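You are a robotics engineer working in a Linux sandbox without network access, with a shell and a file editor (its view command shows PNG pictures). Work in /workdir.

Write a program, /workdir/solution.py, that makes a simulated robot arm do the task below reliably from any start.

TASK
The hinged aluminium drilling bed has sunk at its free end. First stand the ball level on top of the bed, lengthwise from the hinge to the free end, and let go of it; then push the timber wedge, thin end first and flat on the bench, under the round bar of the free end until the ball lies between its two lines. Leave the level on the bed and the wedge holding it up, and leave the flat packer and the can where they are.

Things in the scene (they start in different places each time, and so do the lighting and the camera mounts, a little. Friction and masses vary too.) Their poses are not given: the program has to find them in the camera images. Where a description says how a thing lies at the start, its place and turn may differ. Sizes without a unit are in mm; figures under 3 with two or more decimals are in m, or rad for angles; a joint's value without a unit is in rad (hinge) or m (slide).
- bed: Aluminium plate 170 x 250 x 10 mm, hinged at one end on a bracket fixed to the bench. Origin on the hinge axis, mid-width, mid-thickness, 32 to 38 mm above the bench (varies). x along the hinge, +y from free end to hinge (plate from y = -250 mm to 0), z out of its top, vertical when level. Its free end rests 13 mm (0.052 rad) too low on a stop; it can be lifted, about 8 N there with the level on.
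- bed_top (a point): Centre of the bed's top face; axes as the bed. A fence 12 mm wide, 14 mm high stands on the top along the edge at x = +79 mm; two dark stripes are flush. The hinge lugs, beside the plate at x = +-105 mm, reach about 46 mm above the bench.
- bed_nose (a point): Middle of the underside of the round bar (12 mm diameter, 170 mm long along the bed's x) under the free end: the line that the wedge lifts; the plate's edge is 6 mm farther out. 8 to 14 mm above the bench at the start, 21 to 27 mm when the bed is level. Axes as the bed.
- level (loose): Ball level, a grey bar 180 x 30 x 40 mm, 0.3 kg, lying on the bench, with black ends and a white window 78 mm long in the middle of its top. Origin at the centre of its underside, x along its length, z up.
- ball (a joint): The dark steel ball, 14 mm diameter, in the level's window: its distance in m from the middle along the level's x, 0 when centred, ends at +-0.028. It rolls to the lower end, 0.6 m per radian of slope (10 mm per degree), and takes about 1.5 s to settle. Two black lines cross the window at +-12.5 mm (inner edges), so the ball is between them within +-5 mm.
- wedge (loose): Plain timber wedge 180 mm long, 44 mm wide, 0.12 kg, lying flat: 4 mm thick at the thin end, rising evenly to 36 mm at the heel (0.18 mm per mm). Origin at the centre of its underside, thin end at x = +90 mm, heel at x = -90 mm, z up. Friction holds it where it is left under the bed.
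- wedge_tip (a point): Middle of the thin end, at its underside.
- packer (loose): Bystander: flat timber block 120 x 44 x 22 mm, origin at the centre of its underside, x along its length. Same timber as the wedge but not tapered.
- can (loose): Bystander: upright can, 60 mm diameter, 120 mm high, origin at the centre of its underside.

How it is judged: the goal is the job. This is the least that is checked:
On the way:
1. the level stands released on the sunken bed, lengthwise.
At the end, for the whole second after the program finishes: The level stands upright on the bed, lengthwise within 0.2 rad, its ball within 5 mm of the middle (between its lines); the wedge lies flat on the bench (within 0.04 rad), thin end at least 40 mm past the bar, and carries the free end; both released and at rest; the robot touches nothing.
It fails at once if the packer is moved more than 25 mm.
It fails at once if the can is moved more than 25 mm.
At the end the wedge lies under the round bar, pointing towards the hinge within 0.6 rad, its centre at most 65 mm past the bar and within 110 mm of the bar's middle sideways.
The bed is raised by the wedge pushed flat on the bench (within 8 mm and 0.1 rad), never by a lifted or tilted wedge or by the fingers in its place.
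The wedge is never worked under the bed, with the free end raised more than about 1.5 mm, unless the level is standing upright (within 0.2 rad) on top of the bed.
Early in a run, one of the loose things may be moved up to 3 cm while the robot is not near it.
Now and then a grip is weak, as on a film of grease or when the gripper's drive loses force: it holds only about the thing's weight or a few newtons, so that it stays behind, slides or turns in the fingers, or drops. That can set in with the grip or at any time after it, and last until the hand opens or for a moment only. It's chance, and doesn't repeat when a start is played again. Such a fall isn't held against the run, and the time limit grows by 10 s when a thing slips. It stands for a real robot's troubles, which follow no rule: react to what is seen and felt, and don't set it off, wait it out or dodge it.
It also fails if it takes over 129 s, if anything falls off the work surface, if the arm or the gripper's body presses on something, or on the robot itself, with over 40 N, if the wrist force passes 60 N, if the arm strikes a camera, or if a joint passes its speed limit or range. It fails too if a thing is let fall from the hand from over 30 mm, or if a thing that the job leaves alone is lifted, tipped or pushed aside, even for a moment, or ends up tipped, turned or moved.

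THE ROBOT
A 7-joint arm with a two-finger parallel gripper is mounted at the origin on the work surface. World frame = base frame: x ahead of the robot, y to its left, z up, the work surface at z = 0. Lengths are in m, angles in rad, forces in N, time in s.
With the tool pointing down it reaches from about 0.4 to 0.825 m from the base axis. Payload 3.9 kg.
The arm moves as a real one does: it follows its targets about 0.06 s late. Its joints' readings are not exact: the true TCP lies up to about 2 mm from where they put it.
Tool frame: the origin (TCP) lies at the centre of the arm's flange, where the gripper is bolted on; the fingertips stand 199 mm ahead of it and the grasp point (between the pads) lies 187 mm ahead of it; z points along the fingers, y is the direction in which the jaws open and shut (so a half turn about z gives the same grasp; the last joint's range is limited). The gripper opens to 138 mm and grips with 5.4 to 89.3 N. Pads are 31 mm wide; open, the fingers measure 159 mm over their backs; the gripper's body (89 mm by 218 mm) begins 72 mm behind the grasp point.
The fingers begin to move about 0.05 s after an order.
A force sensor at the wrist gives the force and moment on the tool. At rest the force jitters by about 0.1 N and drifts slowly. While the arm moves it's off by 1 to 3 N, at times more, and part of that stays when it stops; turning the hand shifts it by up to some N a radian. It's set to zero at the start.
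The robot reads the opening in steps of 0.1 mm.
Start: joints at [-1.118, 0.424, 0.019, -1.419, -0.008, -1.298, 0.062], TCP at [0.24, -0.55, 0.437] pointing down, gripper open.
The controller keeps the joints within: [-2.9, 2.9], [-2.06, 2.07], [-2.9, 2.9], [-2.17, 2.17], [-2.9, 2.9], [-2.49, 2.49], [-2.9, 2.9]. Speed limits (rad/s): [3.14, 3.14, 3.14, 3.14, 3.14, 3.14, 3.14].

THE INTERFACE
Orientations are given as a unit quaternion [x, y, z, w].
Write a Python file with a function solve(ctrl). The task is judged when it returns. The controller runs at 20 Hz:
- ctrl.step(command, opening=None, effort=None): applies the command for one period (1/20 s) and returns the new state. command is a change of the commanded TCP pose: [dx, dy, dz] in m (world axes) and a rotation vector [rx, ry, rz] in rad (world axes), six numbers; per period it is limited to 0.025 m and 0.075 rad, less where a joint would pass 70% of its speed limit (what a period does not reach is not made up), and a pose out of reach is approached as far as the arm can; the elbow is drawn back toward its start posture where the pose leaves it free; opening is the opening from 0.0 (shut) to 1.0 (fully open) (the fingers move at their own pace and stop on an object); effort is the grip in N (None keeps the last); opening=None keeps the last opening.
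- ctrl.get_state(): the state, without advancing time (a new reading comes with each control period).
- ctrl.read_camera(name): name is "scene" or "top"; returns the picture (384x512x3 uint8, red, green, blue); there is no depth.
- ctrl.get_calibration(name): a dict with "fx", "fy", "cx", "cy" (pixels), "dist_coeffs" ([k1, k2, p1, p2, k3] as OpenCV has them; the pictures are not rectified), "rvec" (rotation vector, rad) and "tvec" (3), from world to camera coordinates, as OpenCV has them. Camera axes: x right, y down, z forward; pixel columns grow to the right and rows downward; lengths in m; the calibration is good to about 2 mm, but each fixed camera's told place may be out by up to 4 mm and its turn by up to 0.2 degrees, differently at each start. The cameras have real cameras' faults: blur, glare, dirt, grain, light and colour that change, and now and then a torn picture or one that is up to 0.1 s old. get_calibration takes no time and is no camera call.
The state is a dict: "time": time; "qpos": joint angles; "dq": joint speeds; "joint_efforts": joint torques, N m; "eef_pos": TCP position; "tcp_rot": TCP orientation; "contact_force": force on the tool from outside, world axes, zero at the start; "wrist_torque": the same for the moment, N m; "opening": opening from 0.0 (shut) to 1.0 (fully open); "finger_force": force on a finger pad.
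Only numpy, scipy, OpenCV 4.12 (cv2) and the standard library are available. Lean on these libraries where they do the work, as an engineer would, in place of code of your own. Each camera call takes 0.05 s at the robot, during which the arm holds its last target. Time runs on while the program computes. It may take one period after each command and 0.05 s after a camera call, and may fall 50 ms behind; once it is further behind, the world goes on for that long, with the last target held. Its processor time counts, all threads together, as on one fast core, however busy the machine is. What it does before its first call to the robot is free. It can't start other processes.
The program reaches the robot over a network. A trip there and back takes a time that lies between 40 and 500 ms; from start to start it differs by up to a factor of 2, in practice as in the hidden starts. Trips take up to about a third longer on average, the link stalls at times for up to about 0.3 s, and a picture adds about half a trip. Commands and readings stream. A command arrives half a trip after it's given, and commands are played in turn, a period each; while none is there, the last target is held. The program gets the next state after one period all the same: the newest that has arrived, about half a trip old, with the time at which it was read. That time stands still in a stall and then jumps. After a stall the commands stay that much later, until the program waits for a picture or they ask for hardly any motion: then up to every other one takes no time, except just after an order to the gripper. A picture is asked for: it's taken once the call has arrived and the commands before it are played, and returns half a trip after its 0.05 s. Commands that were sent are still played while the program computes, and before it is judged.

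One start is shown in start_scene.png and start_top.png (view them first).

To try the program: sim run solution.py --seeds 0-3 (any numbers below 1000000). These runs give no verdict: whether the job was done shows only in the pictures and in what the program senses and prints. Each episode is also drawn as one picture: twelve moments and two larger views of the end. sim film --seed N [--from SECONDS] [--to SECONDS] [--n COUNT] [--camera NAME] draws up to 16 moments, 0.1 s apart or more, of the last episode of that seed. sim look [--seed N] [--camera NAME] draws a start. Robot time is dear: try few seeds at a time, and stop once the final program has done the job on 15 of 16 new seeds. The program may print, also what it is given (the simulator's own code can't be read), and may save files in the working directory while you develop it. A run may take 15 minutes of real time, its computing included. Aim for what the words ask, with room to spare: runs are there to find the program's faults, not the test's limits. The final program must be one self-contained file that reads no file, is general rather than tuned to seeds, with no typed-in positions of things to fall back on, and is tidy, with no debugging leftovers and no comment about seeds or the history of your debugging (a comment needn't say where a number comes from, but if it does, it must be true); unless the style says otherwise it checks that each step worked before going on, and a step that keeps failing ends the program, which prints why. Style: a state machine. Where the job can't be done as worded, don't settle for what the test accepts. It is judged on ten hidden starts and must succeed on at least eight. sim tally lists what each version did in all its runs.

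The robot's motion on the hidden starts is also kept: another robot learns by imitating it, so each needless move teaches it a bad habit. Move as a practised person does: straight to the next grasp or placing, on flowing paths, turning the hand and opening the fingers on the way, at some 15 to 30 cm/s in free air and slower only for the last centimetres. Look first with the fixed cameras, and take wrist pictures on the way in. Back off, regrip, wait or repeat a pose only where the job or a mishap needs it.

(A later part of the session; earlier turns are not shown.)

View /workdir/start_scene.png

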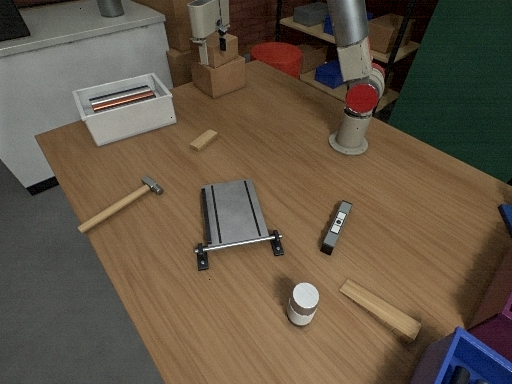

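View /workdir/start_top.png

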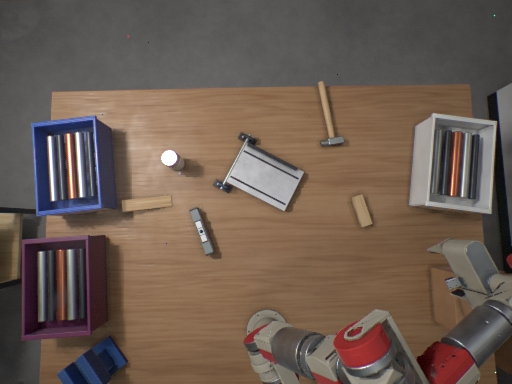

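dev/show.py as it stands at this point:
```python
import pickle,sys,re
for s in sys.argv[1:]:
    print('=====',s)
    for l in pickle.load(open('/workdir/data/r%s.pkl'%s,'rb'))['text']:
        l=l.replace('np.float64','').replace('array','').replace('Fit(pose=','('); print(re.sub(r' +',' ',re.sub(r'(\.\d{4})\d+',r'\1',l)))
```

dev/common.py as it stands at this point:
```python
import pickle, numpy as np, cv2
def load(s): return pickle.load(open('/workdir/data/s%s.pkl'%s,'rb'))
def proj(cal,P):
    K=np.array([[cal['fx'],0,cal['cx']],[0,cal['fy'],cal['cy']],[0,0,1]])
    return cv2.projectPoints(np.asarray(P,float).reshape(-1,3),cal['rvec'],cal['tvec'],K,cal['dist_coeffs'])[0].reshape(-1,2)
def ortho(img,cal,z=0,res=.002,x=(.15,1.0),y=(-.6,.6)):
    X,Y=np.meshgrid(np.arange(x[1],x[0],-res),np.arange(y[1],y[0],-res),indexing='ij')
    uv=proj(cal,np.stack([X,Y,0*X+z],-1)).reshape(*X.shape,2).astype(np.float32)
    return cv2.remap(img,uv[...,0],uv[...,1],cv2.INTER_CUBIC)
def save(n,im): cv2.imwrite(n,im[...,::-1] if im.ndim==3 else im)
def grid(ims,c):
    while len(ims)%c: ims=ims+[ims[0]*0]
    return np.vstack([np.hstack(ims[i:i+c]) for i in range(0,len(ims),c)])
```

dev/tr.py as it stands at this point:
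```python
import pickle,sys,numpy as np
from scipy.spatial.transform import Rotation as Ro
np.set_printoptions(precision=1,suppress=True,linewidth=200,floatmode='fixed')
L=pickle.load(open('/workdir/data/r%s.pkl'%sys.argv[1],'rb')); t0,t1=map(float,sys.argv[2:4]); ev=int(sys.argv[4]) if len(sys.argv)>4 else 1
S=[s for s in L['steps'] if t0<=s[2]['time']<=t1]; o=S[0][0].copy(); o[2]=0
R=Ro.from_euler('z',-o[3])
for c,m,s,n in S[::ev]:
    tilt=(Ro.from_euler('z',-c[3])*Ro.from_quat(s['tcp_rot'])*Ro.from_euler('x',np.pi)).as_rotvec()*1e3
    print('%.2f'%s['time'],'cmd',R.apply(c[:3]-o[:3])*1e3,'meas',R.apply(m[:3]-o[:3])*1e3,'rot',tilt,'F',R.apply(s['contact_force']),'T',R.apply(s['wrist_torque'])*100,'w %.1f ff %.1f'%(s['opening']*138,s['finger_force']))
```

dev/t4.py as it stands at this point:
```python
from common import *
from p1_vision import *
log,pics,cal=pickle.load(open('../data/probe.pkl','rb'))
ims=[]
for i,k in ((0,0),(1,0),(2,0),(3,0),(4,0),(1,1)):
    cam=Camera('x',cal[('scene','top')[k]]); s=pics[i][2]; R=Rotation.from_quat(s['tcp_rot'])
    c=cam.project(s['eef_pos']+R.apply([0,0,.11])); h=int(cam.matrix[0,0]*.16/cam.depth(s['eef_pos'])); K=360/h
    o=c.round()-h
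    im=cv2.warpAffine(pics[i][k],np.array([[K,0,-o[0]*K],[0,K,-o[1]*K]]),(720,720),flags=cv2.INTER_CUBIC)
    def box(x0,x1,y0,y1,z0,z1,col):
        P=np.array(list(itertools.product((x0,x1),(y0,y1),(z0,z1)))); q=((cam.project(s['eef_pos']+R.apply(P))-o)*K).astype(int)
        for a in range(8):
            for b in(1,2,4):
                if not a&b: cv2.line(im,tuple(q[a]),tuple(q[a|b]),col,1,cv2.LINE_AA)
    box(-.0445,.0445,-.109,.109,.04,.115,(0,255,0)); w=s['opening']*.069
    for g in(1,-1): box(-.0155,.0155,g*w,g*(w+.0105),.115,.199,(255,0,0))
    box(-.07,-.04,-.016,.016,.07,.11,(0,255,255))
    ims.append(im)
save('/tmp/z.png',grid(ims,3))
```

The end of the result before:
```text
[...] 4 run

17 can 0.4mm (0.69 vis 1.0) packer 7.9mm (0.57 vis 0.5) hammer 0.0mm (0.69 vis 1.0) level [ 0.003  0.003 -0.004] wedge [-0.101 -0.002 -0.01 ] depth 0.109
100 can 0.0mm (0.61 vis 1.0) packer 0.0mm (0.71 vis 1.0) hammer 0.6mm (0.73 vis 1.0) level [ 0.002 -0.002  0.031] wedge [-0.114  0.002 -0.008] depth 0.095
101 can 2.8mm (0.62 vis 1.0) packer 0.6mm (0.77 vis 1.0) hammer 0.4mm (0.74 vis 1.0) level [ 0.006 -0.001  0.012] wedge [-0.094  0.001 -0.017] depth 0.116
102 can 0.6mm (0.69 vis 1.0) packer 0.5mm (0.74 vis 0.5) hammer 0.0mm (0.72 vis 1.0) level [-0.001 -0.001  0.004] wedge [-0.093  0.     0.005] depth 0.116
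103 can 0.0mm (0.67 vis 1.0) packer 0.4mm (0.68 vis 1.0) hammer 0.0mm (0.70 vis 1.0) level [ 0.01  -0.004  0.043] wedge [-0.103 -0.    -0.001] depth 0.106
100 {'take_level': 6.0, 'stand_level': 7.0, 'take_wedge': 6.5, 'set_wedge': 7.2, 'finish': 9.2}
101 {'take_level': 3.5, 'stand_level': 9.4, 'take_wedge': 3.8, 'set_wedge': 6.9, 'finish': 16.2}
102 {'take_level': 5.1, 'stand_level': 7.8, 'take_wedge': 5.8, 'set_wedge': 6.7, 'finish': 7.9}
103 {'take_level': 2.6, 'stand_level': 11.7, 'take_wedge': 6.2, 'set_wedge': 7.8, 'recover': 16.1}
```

```bash
cd /workdir/dev && python3 show.py 103 | tail -32; python3 - <<'P'
from common import *
import pickle
L=pickle.load(open('../data/r103.pkl','rb'))
ims=[]
import devsol
for p in L['pics'][2:14]:
    c=devsol.Camera(p[0],L['cal'][p[0]]).project(np.r_[p[4]['bed'][:2],.06]).round().astype(int)
    im=p[1].copy(); m=cv2.morphologyEx(p[2],cv2.MORPH_GRADIENT,np.ones((2,2)))>0; im[m]=(0,255,0)
    im=cv2.resize(im[c[1]-50:c[1]+50,c[0]-50:c[0]+50],None,fx=4,fy=4,interpolation=cv2.INTER_CUBIC); cv2.putText(im,'%.1f'%p[3]['time'],(5,25),0,.8,(255,255,0),2); ims.append(im)
save('/tmp/z.png',grid(ims,4))
P
```

View /tmp/z.png

```text
5.90 STATE stand_level
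5.90 path (None, None, None) top 0.0796 n 41 3 4
6.62 closed 0.0301 14.9641 0.0023 0.0001
9.15 touch 6.6402 -4.5295 1.7244 -4.2290
9.36 STATE take_wedge
9.36 entry [-0.119 0. 0. ] 0.0423
9.36 grip Grip(x=-0.074, z=(0.0180), flip=3.1415, pitch=(0.0), gap=0.0839) clear 0.0780 [0.] [0.]
9.36 home 0.0184 0.0497
9.36 path (None, None, None) top 0.1107 n 66 10 0
13.17 sync [ 0.8008 -1.8427 4.3824 -0.4162 -2.4952] [-0.5252 0.5404 0.3309 -1.6256 -0.2035 -1.0027 -0.659 ]
13.17 track level 1 (([0.667 , 0.0881, 1.4176]), score=0.6339, visible=1.0000) (([0.6672, 0.0881, 1.4171]), score=0.6333, visible=1.0000) [0.666 0.0865 1.4021]
13.17 track wedge 1 (([ 0.515 , -0.251 , 3.6873]), score=0.6622, visible=0.8173) (([ 0.5152, -0.2509, 3.6817]), score=0.6624, visible=0.8173) [ 0.5156 -0.2507 3.6717]
13.17 track can 1 (([0.5886, 0.3285, 0.7854]), score=0.6635, visible=0.9999) (([0.5887, 0.3284, 0.7854]), score=0.6631, visible=0.9999) [0.5884 0.3306 0.7854]
13.17 track packer 1 (([0.4662, 0.3628, 2.6066]), score=0.7261, visible=0.7306) (([0.4664, 0.3627, 2.6105]), score=0.7260, visible=0.7302) [0.4643 0.3635 2.5988]
13.17 path (None, None, None) top 0.1030 n 18 0 0
14.21 STATE set_wedge
14.21 path (None, None, None) top 0.0750 n 58 3 5
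14.66 closed 0.0444 18.9998 0.0011 -0.0002
17.90 STATE push_wedge
21.80 ball scene None
22.14 ball top None
22.50 ball scene None
22.83 ball top None
22.83 STATE recover
25.01 sync [-1.3814 -0.3643 0.2186 -0.768 -0.382 ] [-0.0761 0.6268 -0.0241 -1.4875 0.0136 -1.0288 1.6421]
25.01 track level 1 (([0.6695, 0.0886, 1.4293]), score=0.4476, visible=1.0000) (([0.6359, 0.084 , 1.3971]), score=0.4976, visible=1.0000) [0.666 0.0865 1.4021]
25.36 track level 2 (([0.6681, 0.0888, 1.3904]), score=0.3639, visible=2.0000) (([0.713 , 0.1041, 1.5921]), score=0.4328, visible=2.0000) [0.666 0.0865 1.4021]
25.36 STATE survey
25.36 path (None, None, None) top 0.2500 n 59 0 0
29.10 STATE survey
30.07 STATE survey
31.00 STATE survey
```

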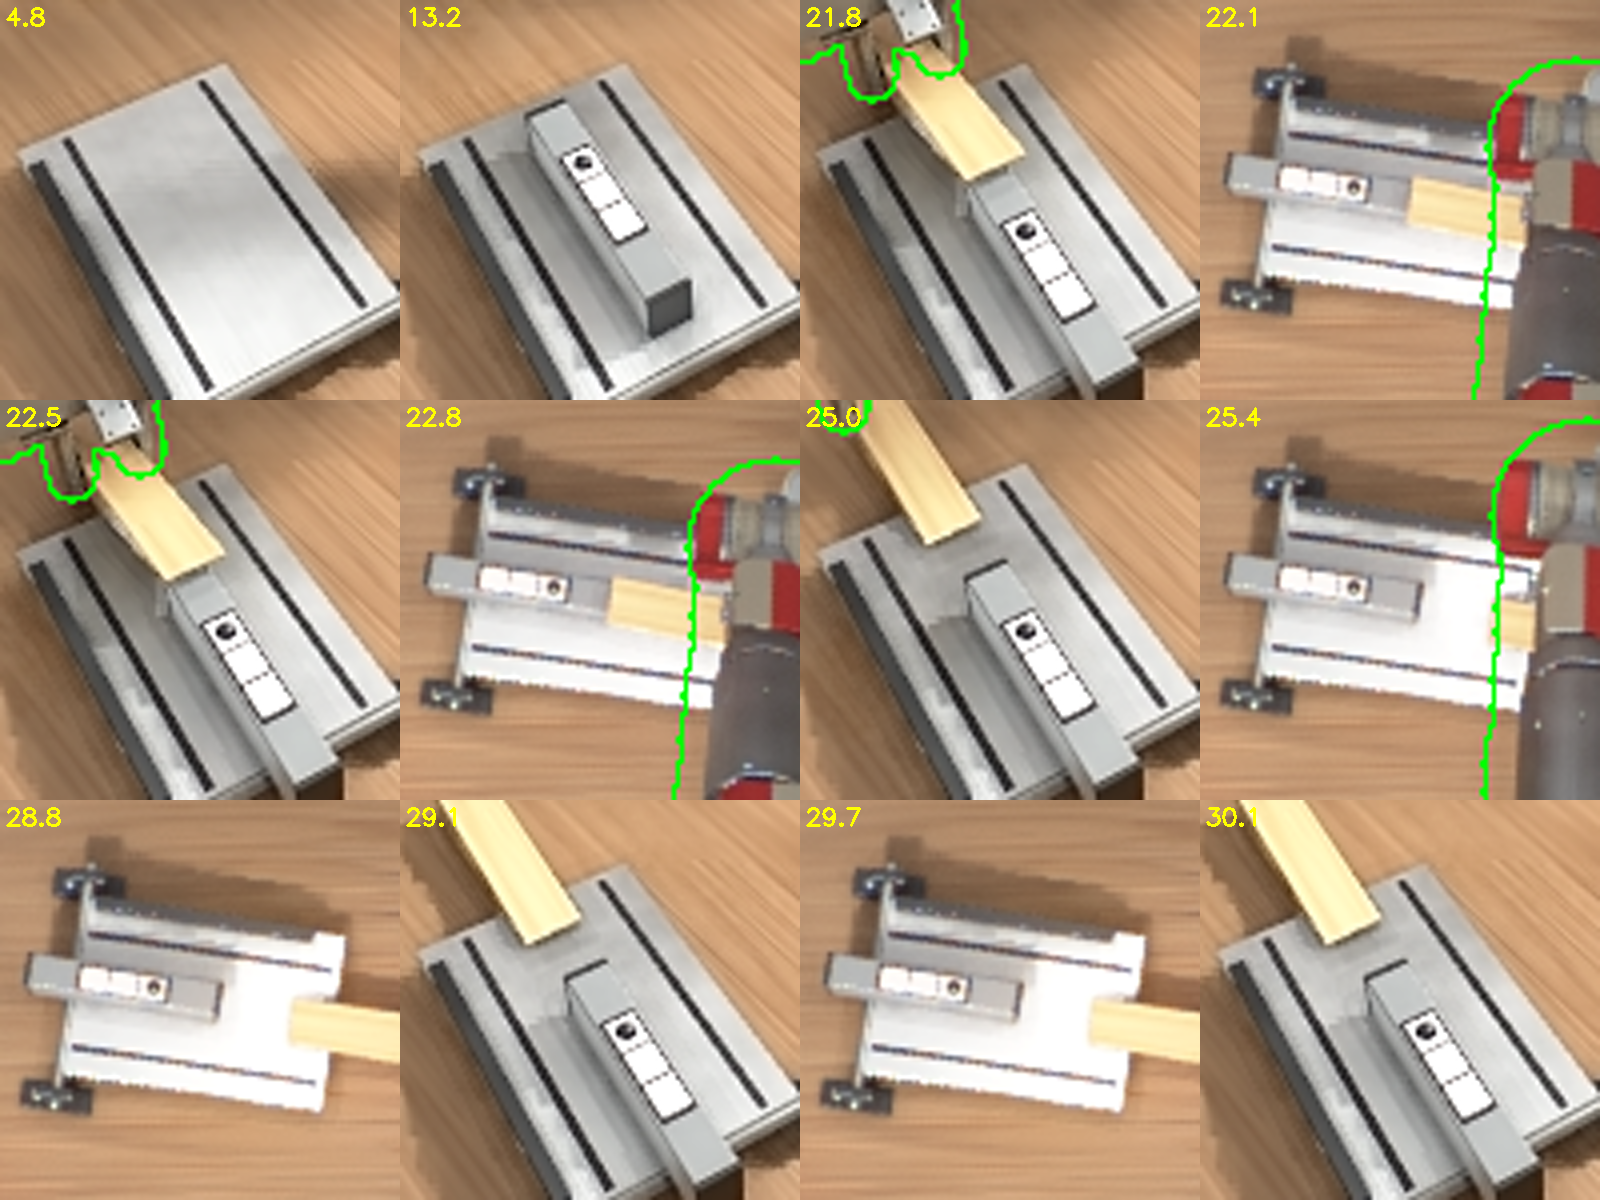

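```bash
cd /workdir; sim film --seed 103 --from 15 --to 19.5 --n 16; cd dev; python3 tr.py 103 14.4 20.6 2 | cut -c1-170; python3 show.py 103 | head -12
```

```text
picture: /workdir/pics/part_5_103.png
14.45 cmd [ 0.0  0.0 18.0] meas [ 0.4  0.6 18.0] rot [-0.6 -0.3  2.0] F [-0.1  0.3 -1.2] T [ 3.8 -2.3  0.5] w 80.9 ff 0.0
14.56 cmd [ 0.0  0.0 18.0] meas [-0.5  1.2 17.8] rot [0.7 0.7 1.4] F [ 0.1  0.2 -1.7] T [ 3.4 -4.0  0.3] w 56.6 ff 0.0
14.66 cmd [ 0.0  0.0 19.1] meas [-0.5  1.0 17.8] rot [-0.5 -0.8  1.3] F [ 0.1  0.1 -0.5] T [ 2.7 -4.7 -0.8] w 44.4 ff 19.0
14.73 cmd [ 0.0  0.0 22.2] meas [-0.5  1.0 17.8] rot [-0.9 -1.3  1.3] F [0.1 0.0 2.9] T [ 4.8 -3.4  0.2] w 44.4 ff 19.0
14.83 cmd [ 0.0  0.0 27.0] meas [-0.5  1.0 17.8] rot [-0.7 -1.3  1.3] F [-0.1  0.2  2.3] T [ 5.7 -0.6  1.0] w 44.4 ff 19.0
14.96 cmd [ 0.1 -0.0 39.1] meas [-0.9  2.2 18.2] rot [3.6 0.9 6.0] F [-0.0  0.1 -2.8] T [ 3.2 -2.4  0.8] w 44.4 ff 19.0
15.05 cmd [ 0.3 -0.2 54.9] meas [ 0.4  3.5 19.1] rot [ 7.9  0.8 28.3] F [-0.0 -0.1 -2.8] T [ 1.8 -4.6  0.9] w 44.4 ff 19.0
15.15 cmd [ 0.9 -0.6 68.1] meas [ 1.3  4.4 21.9] rot [11.0  1.7 72.3] F [ 0.1  0.5 -4.6] T [  3.9 -13.5   1.5] w 44.4 ff 19.0
15.25 cmd [ 1.8 -1.2 74.4] meas [-0.0  4.1 35.3] rot [ 10.4   5.4 137.9] F [-1.0  1.4 -2.9] T [ 9.5 -6.8  0.8] w 44.4 ff 19.0
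15.36 cmd [ 3.1 -2.0 75.0] meas [ 1.1  0.7 54.9] rot [  3.1   0.1 211.4] F [ 0.2 -0.2 -2.0] T [ -3.1 -11.7   1.2] w 44.4 ff 19.0
15.45 cmd [ 4.7 -3.0 75.0] meas [ 1.2 -0.6 67.5] rot [  1.6  -0.7 284.1] F [-0.6  0.9 -0.8] T [ 4.8 -5.1  0.9] w 44.4 ff 19.0
15.56 cmd [ 6.4 -4.1 75.0] meas [ 1.8 -2.0 74.0] rot [  1.1  -1.5 330.7] F [-0.3  1.3 -1.7] T [ 1.7 -7.4  0.8] w 44.4 ff 19.0
15.66 cmd [ 8.1 -5.2 75.0] meas [ 2.8 -2.3 77.4] rot [  0.4  -2.8 359.2] F [-1.1  1.1 -1.5] T [ 4.4 -5.5  1.1] w 44.4 ff 19.0
15.74 cmd [ 9.8 -6.2 75.0] meas [ 4.8 -3.7 79.4] rot [ -0.3  -6.4 390.1] F [ 0.1 -0.1 -2.2] T [ 3.2 -7.8  0.2] w 44.4 ff 19.0
15.84 cmd [11.5 -7.3 75.0] meas [ 7.1 -5.0 79.8] rot [  0.6  -8.5 392.0] F [-0.1  0.7 -2.0] T [ 1.9 -6.2  0.8] w 44.4 ff 19.0
15.96 cmd [13.2 -8.4 75.0] meas [ 9.1 -6.1 79.8] rot [  2.0  -8.3 369.4] F [ 0.2 -0.1 -3.0] T [ 0.7 -5.9  0.2] w 44.4 ff 19.0
16.06 cmd [14.9 -9.4 75.0] meas [10.9 -7.1 79.8] rot [  3.3  -8.0 368.5] F [-0.3 -0.1 -2.8] T [-0.3 -5.0 -0.9] w 44.4 ff 19.0
16.14 cmd [ 16.7 -10.5  75.0] meas [12.4 -7.9 79.8] rot [  4.4  -7.4 389.4] F [-0.5  0.4 -2.4] T [ 0.0 -5.1 -0.6] w 44.4 ff 19.0
16.26 cmd [ 18.4 -11.6  75.0] meas [14.5 -9.1 79.8] rot [  5.6  -6.6 366.7] F [ 0.0  0.3 -2.6] T [-1.2 -4.2 -0.7] w 44.4 ff 19.0
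16.35 cmd [ 20.1 -12.6  75.0] meas [ 16.1 -10.0  79.7] rot [  6.5  -5.7 376.7] F [ 0.3 -0.0 -2.4] T [-3.0 -3.7 -0.6] w 44.4 ff 19.0
16.45 cmd [ 21.8 -13.7  75.0] meas [ 17.9 -11.0  79.7] rot [  7.3  -4.6 375.9] F [-0.6  0.1 -2.2] T [-3.7 -1.9  0.1] w 44.4 ff 19.0
16.56 cmd [ 23.6 -14.7  75.0] meas [ 19.8 -12.1  79.6] rot [  7.9  -3.3 364.2] F [ 0.0 -0.0 -2.5] T [-3.9 -1.5 -0.7] w 44.4 ff 19.0
16.65 cmd [ 25.3 -15.8  75.0] meas [ 21.4 -13.0  79.6] rot [  8.3  -2.2 373.4] F [ 0.3  0.2 -3.1] T [-5.0 -0.5 -0.4] w 44.4 ff 19.0
16.76 cmd [ 26.9 -16.7  75.0] meas [ 23.3 -14.1  79.5] rot [  8.5  -0.8 350.4] F [ 1.0 -0.2 -2.8] T [-4.2 -0.4  0.0] w 44.4 ff 19.0
16.84 cmd [ 28.2 -17.5  75.0] meas [ 24.8 -15.0  79.5] rot [  8.5   0.2 339.8] F [ 0.2 -0.1 -2.1] T [-4.6  1.0 -1.0] w 44.4 ff 19.0
16.96 cmd [ 29.2 -18.1  74.9] meas [ 26.8 -16.1  79.4] rot [  8.4   1.3 262.8] F [-0.6  0.4 -2.9] T [-3.9  1.7 -1.8] w 44.4 ff 19.0
17.05 cmd [ 29.7 -18.5  71.5] meas [ 28.3 -16.9  79.3] rot [  8.2   2.1 201.3] F [-0.2  0.2 -2.9] T [-4.9  2.7 -0.6] w 44.4 ff 19.0
17.15 cmd [ 30.0 -18.6  60.6] meas [ 29.8 -17.5  79.3] rot [  8.0   2.6 126.5] F [-0.5 -0.1 -2.7] T [-5.8  3.2 -0.3] w 44.4 ff 19.0
17.26 cmd [ 30.1 -18.7  44.9] meas [ 31.2 -17.9  79.1] rot [ 8.2  2.8 57.7] F [ 0.2 -0.8 -2.2] T [-6.2  3.4 -0.7] w 44.4 ff 19.0
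17.35 cmd [ 30.1 -18.7  30.2] meas [ 31.6 -17.4  76.3] rot [ 5.3  2.7 20.5] F [-0.5 -0.5 -1.9] T [-3.6  7.2 -0.5] w 44.4 ff 19.0
17.46 cmd [ 30.1 -18.7  21.7] meas [ 35.3 -20.3  66.5] rot [13.4 -0.5  5.5] F [-0.3 -0.4 -0.7] T [-3.0  1.2 -1.4] w 44.4 ff 19.0
17.54 cmd [ 30.1 -18.7  20.0] meas [ 37.1 -19.7  51.1] rot [14.8  0.2  0.4] F [ 0.5  0.5 -2.3] T [-0.6  2.6 -1.4] w 44.4 ff 19.0
17.64 cmd [ 30.1 -18.7  19.4] meas [ 34.7 -15.2  33.8] rot [ 0.9  3.7 12.4] F [-0.2  1.2 -2.5] T [ 35.0 -15.1  13.2] w 44.1 ff 19.0
17.76 cmd [ 30.1 -18.7  18.8] meas [ 32.4 -17.1  22.9] rot [0.7 1.6 6.0] F [ 0.1 -0.4 -1.5] T [ 25.2 -18.6   0.1] w 44.1 ff 19.0
17.85 cmd [ 30.1 -18.7  18.1] meas [ 30.7 -18.4  21.1] rot [0.6 0.5 2.9] F [-0.3  0.2 -0.2] T [ 24.1 -15.7   0.3] w 44.1 ff 19.0
17.95 cmd [ 30.1 -18.6  17.8] meas [ 29.4 -19.2  19.3] rot [-0.8  0.4 -1.2] F [0.5 1.2 3.3] T [ 42.7 -34.2   0.2] w 44.1 ff 19.0
18.06 cmd [ 30.3 -18.4  17.8] meas [ 29.2 -19.6  19.1] rot [-1.5 -0.9 -0.7] F [-0.7  1.7 13.2] T [63.4 -4.6 -1.7] w 44.1 ff 19.0
18.15 cmd [ 31.1 -17.4  18.0] meas [ 29.2 -19.6  19.0] rot [-2.9 -2.9 -0.4] F [-2.5  2.2 18.8] T [72.4 31.1 -1.2] w 44.1 ff 19.0
18.15 cmd [ 32.8 -15.5  18.1] meas [ 29.2 -19.6  19.0] rot [-2.9 -2.9 -0.4] F [-2.5  2.2 18.8] T [72.4 31.1 -1.2] w 44.1 ff 19.0
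18.15 cmd [ 35.4 -12.4  18.3] meas [ 29.2 -19.6  19.0] rot [-2.9 -2.9 -0.4] F [-2.5  2.2 18.8] T [72.4 31.1 -1.2] w 44.1 ff 19.0
18.43 cmd [38.9 -8.1 18.4] meas [ 29.2 -19.6  19.0] rot [-2.6 -2.8 -0.5] F [-1.8  2.6 19.1] T [79.8 18.0  0.9] w 44.1 ff 19.0
18.56 cmd [43.5 -2.7 18.6] meas [ 29.2 -19.6  19.0] rot [-2.9 -3.5 -0.5] F [-2.6  1.9 19.5] T [70.5 34.7 -1.6] w 44.1 ff 19.0
18.66 cmd [48.9  3.8 18.8] meas [ 29.2 -19.6  19.0] rot [-1.9 -3.7 -0.9] F [-1.7  1.6 17.8] T [59.7 16.6  7.2] w 44.1 ff 19.0
18.76 cmd [55.1 11.1 18.9] meas [ 29.2 -19.6  19.0] rot [-0.5 -4.0 -5.0] F [-1.2  0.6 16.5] T [41.7  7.7 12.9] w 44.1 ff 19.0
18.85 cmd [61.7 19.0 19.1] meas [ 29.2 -19.7  19.0] rot [  0.2 -10.0  -8.3] F [-1.3 -1.5 13.0] T [-0.1  2.6 -1.3] w 44.1 ff 19.0
18.95 cmd [68.7 27.3 19.2] meas [ 31.4 -18.1  18.9] rot [  3.3 -15.3  -8.4] F [-3.1 -3.0 11.9] T [-27.3  40.3   1.8] w 44.1 ff 19.0
19.06 cmd [75.7 35.7 19.4] meas [ 36.4 -13.1  18.8] rot [  5.4 -16.6 -10.6] F [-3.2 -2.6 10.8] T [-26.5  34.2   1.7] w 44.1 ff 19.0
19.14 cmd [82.6 43.8 19.5] meas [41.8 -6.9 18.7] rot [  5.3 -15.8 -10.1] F [-2.2 -3.3 11.0] T [-23.1  32.4   0.7] w 44.1 ff 19.0
19.24 cmd [89.0 51.4 19.6] meas [48.5  0.8 18.7] rot [  5.1 -15.5 -10.0] F [-2.4 -2.6 10.6] T [-23.4  34.1   0.5] w 44.1 ff 19.0
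19.35 cmd [94.8 58.4 19.7] meas [56.8  9.8 18.6] rot [  5.6 -14.7  -8.7] F [ 0.2 -1.8  8.7] T [-9.5  2.3  7.7] w 44.1 ff 19.0
19.46 cmd [99.8 64.3 19.8] meas [63.9 18.8 18.4] rot [  4.6 -14.8  -9.6] F [-3.1 -2.9  9.7] T [-31.9  38.1   1.0] w 44.1 ff 19.0
19.56 cmd [103.9  69.2  19.9] meas [70.7 26.7 18.3] rot [  4.5 -15.3 -11.2] F [-3.1 -3.3  9.0] T [-35.3  34.7   0.2] w 44.1 ff 19.0
19.66 cmd [107.0  72.8  20.0] meas [77.7 34.9 18.2] rot [  4.1 -14.5  -9.6] F [-3.0 -2.7  8.4] T [-31.7  35.3   1.2] w 44.1 ff 19.0
19.75 cmd [109.1  75.3  20.1] meas [84.0 42.0 18.1] rot [  4.1 -13.5  -8.9] F [-1.7 -3.0  7.6] T [-31.3  27.7   0.8] w 44.1 ff 19.0
19.84 cmd [110.3  76.8  20.2] meas [89.4 48.5 17.9] rot [  3.4 -12.7  -7.7] F [-2.2 -2.9  8.1] T [-35.4  37.1   1.5] w 44.1 ff 19.0
19.95 cmd [110.8  77.3  20.2] meas [94.6 54.4 17.8] rot [  3.7 -12.7  -6.6] F [-1.4 -3.0  5.3] T [-36.2  28.6   7.8] w 44.1 ff 19.0
20.06 cmd [110.8  77.4  20.2] meas [98.0 58.8 17.6] rot [  3.0 -12.8  -7.8] F [-2.8 -3.3  6.0] T [-39.4  39.7   2.8] w 44.1 ff 19.0
20.16 cmd [110.8  77.4  20.2] meas [100.6  61.9  17.6] rot [  2.6 -12.6  -7.6] F [-2.6 -3.6  5.5] T [-43.3  38.9   2.2] w 44.1 ff 19.0
20.23 cmd [110.8  77.4  20.2] meas [101.6  63.2  17.5] rot [  2.4 -12.7  -7.8] F [-2.9 -3.6  5.4] T [-47.6  40.3   2.6] w 44.1 ff 19.0
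20.35 cmd [110.8  77.4  20.2] meas [102.5  64.3  17.5] rot [  2.4 -13.2  -7.9] F [-2.8 -3.8  4.8] T [-49.1  40.2   0.9] w 44.1 ff 19.0
20.46 cmd [110.8  77.4  20.2] meas [103.1  65.1  17.5] rot [  2.4 -13.3  -7.4] F [-2.6 -4.3  4.6] T [-50.2  38.1   1.3] w 44.1 ff 19.0
20.55 cmd [110.8  77.4  20.2] meas [103.8  67.1  17.6] rot [  1.9 -10.9  -8.3] F [-3.2 -4.2  2.9] T [-41.4  34.7   0.6] w 44.1 ff 19.0
===== 103
0.00 STATE survey
0.61 poses {'bed': ([0.6654, 0.0826, 1.4021]), 'level': ([0.4103, 0.1467, 1.1439]), 'can': ([0.5884, 0.3306, 0.7854]), 'hammer': ([ 0.7202, -0.222 , 0.0583]), 'wedge': ([ 0.4983, -0.2736, 3.6867]), 'packer': ([0.4643, 0.3635, 2.5988])}
0.61 STATE take_level
0.61 grip Grip(x=(0.0), z=(0.0180), flip=3.1415, pitch=(0.0), gap=0.07) clear 0.0776 [0.] [0.]
0.61 path (0.4, None, None) top 0.2500 n 66 0 0
4.78 sync [-1.1238 -0.2607 0.3241 -0.3753 -1.1245] [ 0.2612 0.2592 0.1902 -2.0842 -0.0689 -0.8043 2.4911]
4.78 track level 1 (([0.4097, 0.147 , 1.1283]), score=0.6979, visible=0.8878) (([0.4095, 0.1471, 1.1339]), score=0.6974, visible=0.8878) [0.4103 0.1467 1.1439]
4.78 track wedge 1 (([ 0.4953, -0.2671, 3.7451]), score=0.3772, visible=0.9999) (([ 0.5156, -0.2507, 3.6717]), score=0.7167, visible=0.9999) [ 0.4983 -0.2736 3.6867]
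4.78 track can 1 (([0.5886, 0.3285, 0.7854]), score=0.6637, visible=0.9999) (([0.5887, 0.3284, 0.7854]), score=0.6633, visible=0.9999) [0.5884 0.3306 0.7854]
4.78 track packer 1 (([0.466 , 0.3625, 2.6027]), score=0.7256, visible=0.8193) (([0.4658, 0.3626, 2.6027]), score=0.7255, visible=0.8189) [0.4643 0.3635 2.5988]
4.78 grip Grip(x=(0.0), z=(0.0180), flip=3.1415, pitch=(0.0), gap=0.07) clear 0.0776 [0.] [0.]
```

```bash
cd /workdir/dev && python3 - <<'P'
from common import *
import pickle
L=pickle.load(open('../data/r103.pkl','rb'))
ims=[]
import devsol; from devsol import *
devsol.VERBOSE=False
for i in (0,1,2,3):
  p=L['pics'][i]; P=L['pics'][4][4] if i<2 else p[4]
  P=dict(L['pics'][2][4]) if i<2 else dict(L['pics'][3][4])
  cam=Camera(p[0],L['cal'][p[0]]); cam.matrix=[q for q in L['pics'] if q[0]==p[0]][-1][5]
  for k,at in (('wedge',[0,0,.02]),('bed',[-.06,0,.03])):
    c=cam.project(to_world(P[k],at)).round().astype(int)
    im=cv2.resize(p[1][c[1]-40:c[1]+40,c[0]-40:c[0]+40],None,fx=5,fy=5,interpolation=cv2.INTER_CUBIC)
    for e in MODELS[k].edges(to_local(P[k],cam.position)):
        a,b=((cam.project(to_world(P[k],np.array([e.start,e.end])))-c+40.5)*5-.5).round().astype(int)
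        cv2.line(im,tuple(a),tuple(b),(0,0,255),1)
    ims.append(im)
save('/tmp/z.png',grid(ims,4))
P
```

View /tmp/z.png

View /workdir/pics/part_5_103.png

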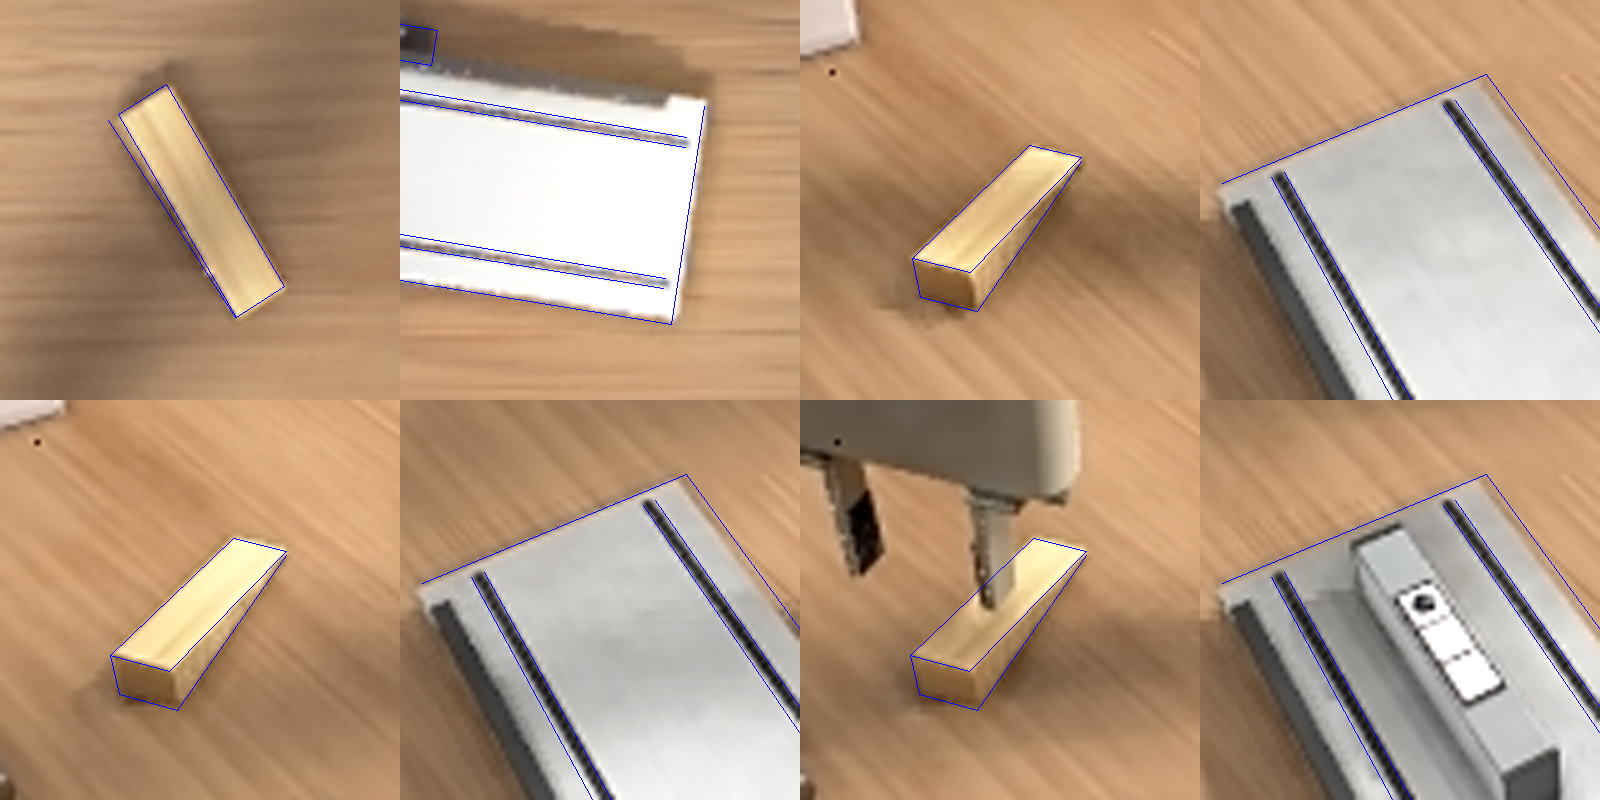

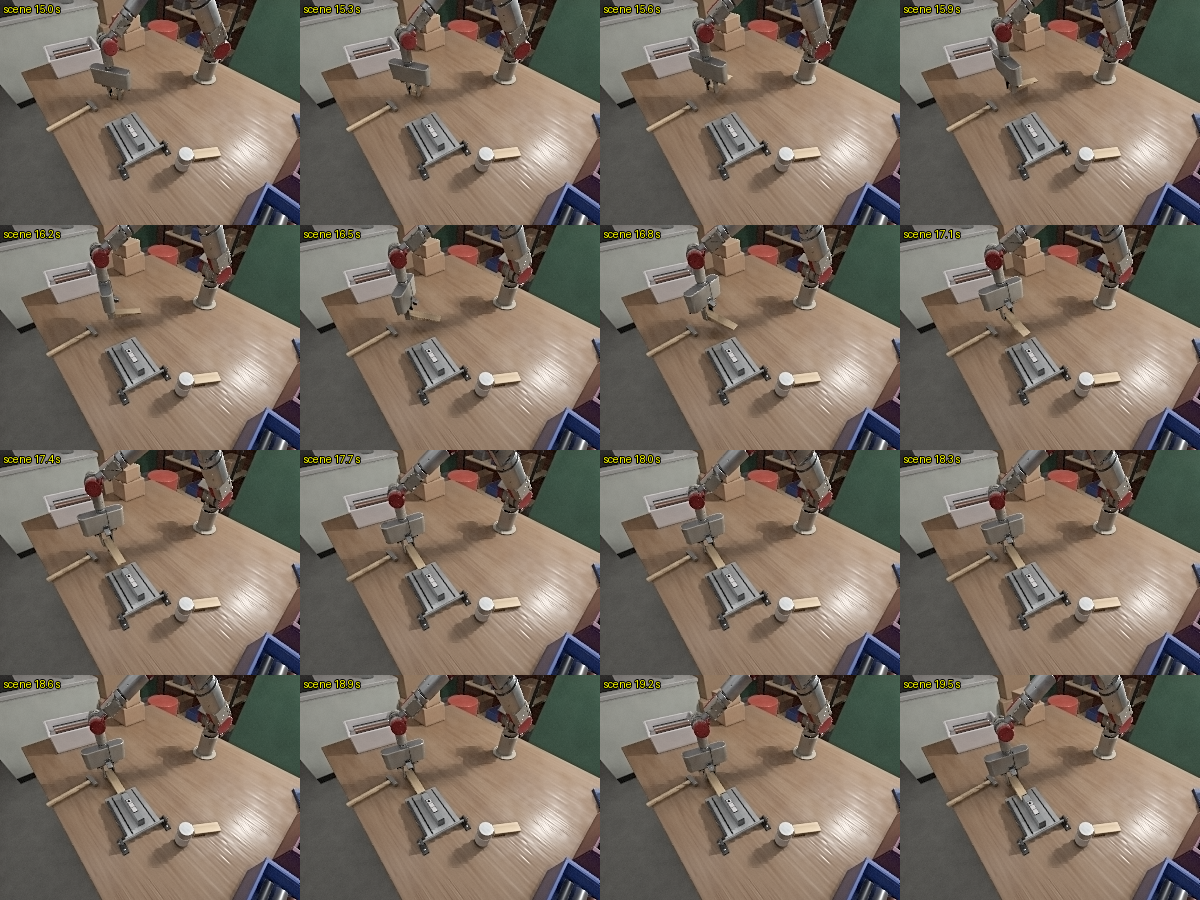

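```bash
cd /workdir/dev && cat > mom.py <<'P'
import pickle,sys,numpy as np
from devsol import hand_rotation
np.set_printoptions(precision=2,suppress=True,linewidth=220)
for s in sys.argv[1:]:
    L=pickle.load(open('/workdir/data/r%s.pkl'%s,'rb')); S=L['steps']
    st=[(i,l.split()[-1]) for i,l in enumerate(L['text']) if 'STATE' in l]
    names=[[n for k,n in st if k<x[3]][-1] for x in S]
    ends=[i for i in range(1,len(S)) if names[i-1]=='set_wedge' and names[i]!='set_wedge' and names[i]!='recover']
    for e in ends:
        out=[]
        for c,m,x,n in S[e-16:e+6]:
            R=hand_rotation(m); M=R.inv().apply(x['wrist_torque'])-np.cross([0,0,-.187],R.inv().apply(x['contact_force']))
            out.append('%d:%+.2f'%(m[2]*1e3,M[1]))
        print(s,' '.join(out[:16]),'|',' '.join(out[16:]))
P
python3 mom.py 0 7 8 9 16 24 10 11 13 15 17 18 100 101 102 103
```

```text
0 117:-0.34 108:-0.54 96:-0.38 88:-0.26 74:-0.29 64:-0.34 54:-0.19 49:-0.19 44:-0.27 36:-0.28 29:-0.23 25:-0.30 23:-0.30 22:-0.25 22:-0.27 21:-0.26 | 21:-0.24 20:-0.28 20:-0.27 19:-0.25 18:-0.25 18:-0.33
7 45:-0.03 45:-0.07 45:+0.11 45:-0.22 45:-0.20 45:+0.01 45:-0.09 45:-0.10 45:-0.16 43:+0.03 41:-0.00 37:+0.51 31:+0.49 26:+0.51 23:+0.58 23:+0.59 | 21:+0.52 21:+0.55 20:+0.56 19:+0.48 18:+0.47 18:+0.48
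8 48:+0.30 48:+0.07 48:+0.18 48:+0.17 48:+0.34 48:+0.38 48:+0.33 48:+0.36 48:+0.31 47:+0.29 44:+0.33 38:+0.25 33:+0.38 28:+0.31 24:+0.18 22:+0.24 | 21:+0.28 21:+0.26 20:+0.22 19:+0.19 19:+0.20 18:+0.25
9 83:+0.13 83:+0.03 83:-0.00 83:+0.02 82:+0.06 79:+0.10 77:+0.11 77:+0.11 59:-0.17 52:-0.13 43:+0.06 34:+0.05 28:+0.01 24:+0.07 21:+0.07 20:-0.02 | 20:+0.01 20:+0.02 20:+0.07 19:+0.04 19:+0.03 18:+0.06
16 84:+0.23 84:+0.08 84:-0.00 83:+0.10 80:-0.14 74:-0.19 69:-0.26 61:-0.09 53:+0.05 48:-0.16 37:-0.29 31:-0.16 26:+0.02 22:-0.07 21:-0.03 21:-0.05 | 20:-0.08 19:-0.06 18:+0.04 18:+0.05 18:+0.15 18:+0.19
24 46:-0.00 46:-0.24 46:-0.28 46:-0.19 46:-0.15 46:-0.15 46:-0.17 45:-0.15 42:-0.02 41:+0.07 38:-0.08 31:-0.12 28:-0.13 24:-0.06 22:-0.12 22:-0.08 | 21:-0.10 21:-0.10 20:+0.10 19:-0.07 19:-0.15 19:-0.13
10 117:+0.03 116:+0.03 113:-0.17 106:-0.26 100:-0.01 90:-0.08 82:+0.09 73:-0.01 66:-0.04 58:-0.21 43:-0.08 36:-0.02 29:-0.02 26:-0.05 23:-0.23 23:-0.22 | 22:-0.06 21:-0.02 21:-0.05 20:-0.03 20:-0.05 19:-0.09
11 80:+0.17 76:+0.13 71:+0.10 70:+0.04 64:+0.02 49:+0.19 41:+0.12 33:+0.04 28:+0.05 24:+0.06 22:+0.09 21:+0.10 19:+0.06 18:+0.07 18:+0.09 18:+0.02 | 18:-0.00 18:+0.01 18:-0.00 18:+0.02 18:+0.01 18:+0.01
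13 78:+0.11 78:-0.17 78:-0.21 78:-0.25 78:-0.12 78:+0.02 78:-0.02 78:-0.14 77:-0.11 74:+0.07 69:+0.08 63:+0.04 54:+0.04 48:-0.02 40:-0.10 34:-0.16 | 26:-0.08 22:-0.03 21:-0.05 21:-0.07 20:-0.02 20:-0.01
15 72:-0.05 65:-0.25 61:-0.30 47:-0.04 43:-0.21 35:+0.01 29:-0.16 25:-0.21 23:-0.14 22:-0.13 21:-0.21 20:-0.28 20:-0.24 19:-0.19 18:-0.21 18:-0.24 | 17:-0.24 17:-0.18 17:-0.19 17:-0.19 17:-0.16 17:-0.17
17 80:-0.08 80:-0.08 80:-0.07 80:-0.20 80:-0.07 80:-0.06 78:-0.04 73:-0.04 67:-0.09 64:-0.07 53:-0.08 48:+0.01 42:-0.05 34:-0.11 24:-0.04 21:-0.03 | 20:-0.07 20:-0.13 20:-0.12 20:-0.08 19:-0.06 19:-0.08
18 76:+0.05 76:+0.03 76:+0.07 76:-0.07 76:-0.10 75:-0.02 74:-0.14 72:-0.10 66:-0.23 61:-0.07 52:+0.10 44:+0.03 34:-0.08 30:-0.03 27:-0.03 23:+0.02 | 22:+0.01 21:-0.05 20:-0.05 20:-0.01 19:+0.04 18:-0.02
100 45:-0.18 45:-0.13 45:-0.15 44:-0.01 44:-0.27 44:-0.19 44:-0.05 44:-0.03 43:-0.11 42:-0.08 39:-0.06 34:-0.04 29:-0.19 25:-0.18 22:-0.12 20:-0.18 | 20:-0.13 20:-0.09 20:-0.10 20:-0.10 19:-0.10 19:-0.06
101 44:-0.31 44:-0.27 44:-0.23 44:-0.19 44:-0.13 44:-0.37 44:-0.28 44:-0.02 44:-0.25 44:-0.20 43:-0.22 43:-0.25 40:-0.19 35:-0.11 30:-0.07 26:-0.58 | 23:-0.56 21:-0.63 21:-0.63 21:-0.68 21:-0.61 20:-0.63
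102 77:+0.48 77:+0.28 77:+0.04 77:+0.02 77:+0.08 75:+0.05 72:-0.11 66:-0.17 59:-0.08 49:-0.12 43:-0.15 36:-0.19 32:-0.19 26:-0.10 24:-0.06 22:-0.14 | 20:-0.06 18:-0.03 18:+0.13 18:+0.09 18:+0.03 18:+0.12
103 79:-0.00 79:+0.04 79:+0.04 78:-0.04 76:+0.05 72:+0.07 66:+0.07 59:-0.02 51:-0.15 41:+0.21 33:+0.21 26:+0.32 22:+0.36 21:+0.33 21:+0.29 20:+0.26 | 19:+0.31 19:+0.38 19:+0.36 19:+0.36 18:+0.34 18:+0.34
```

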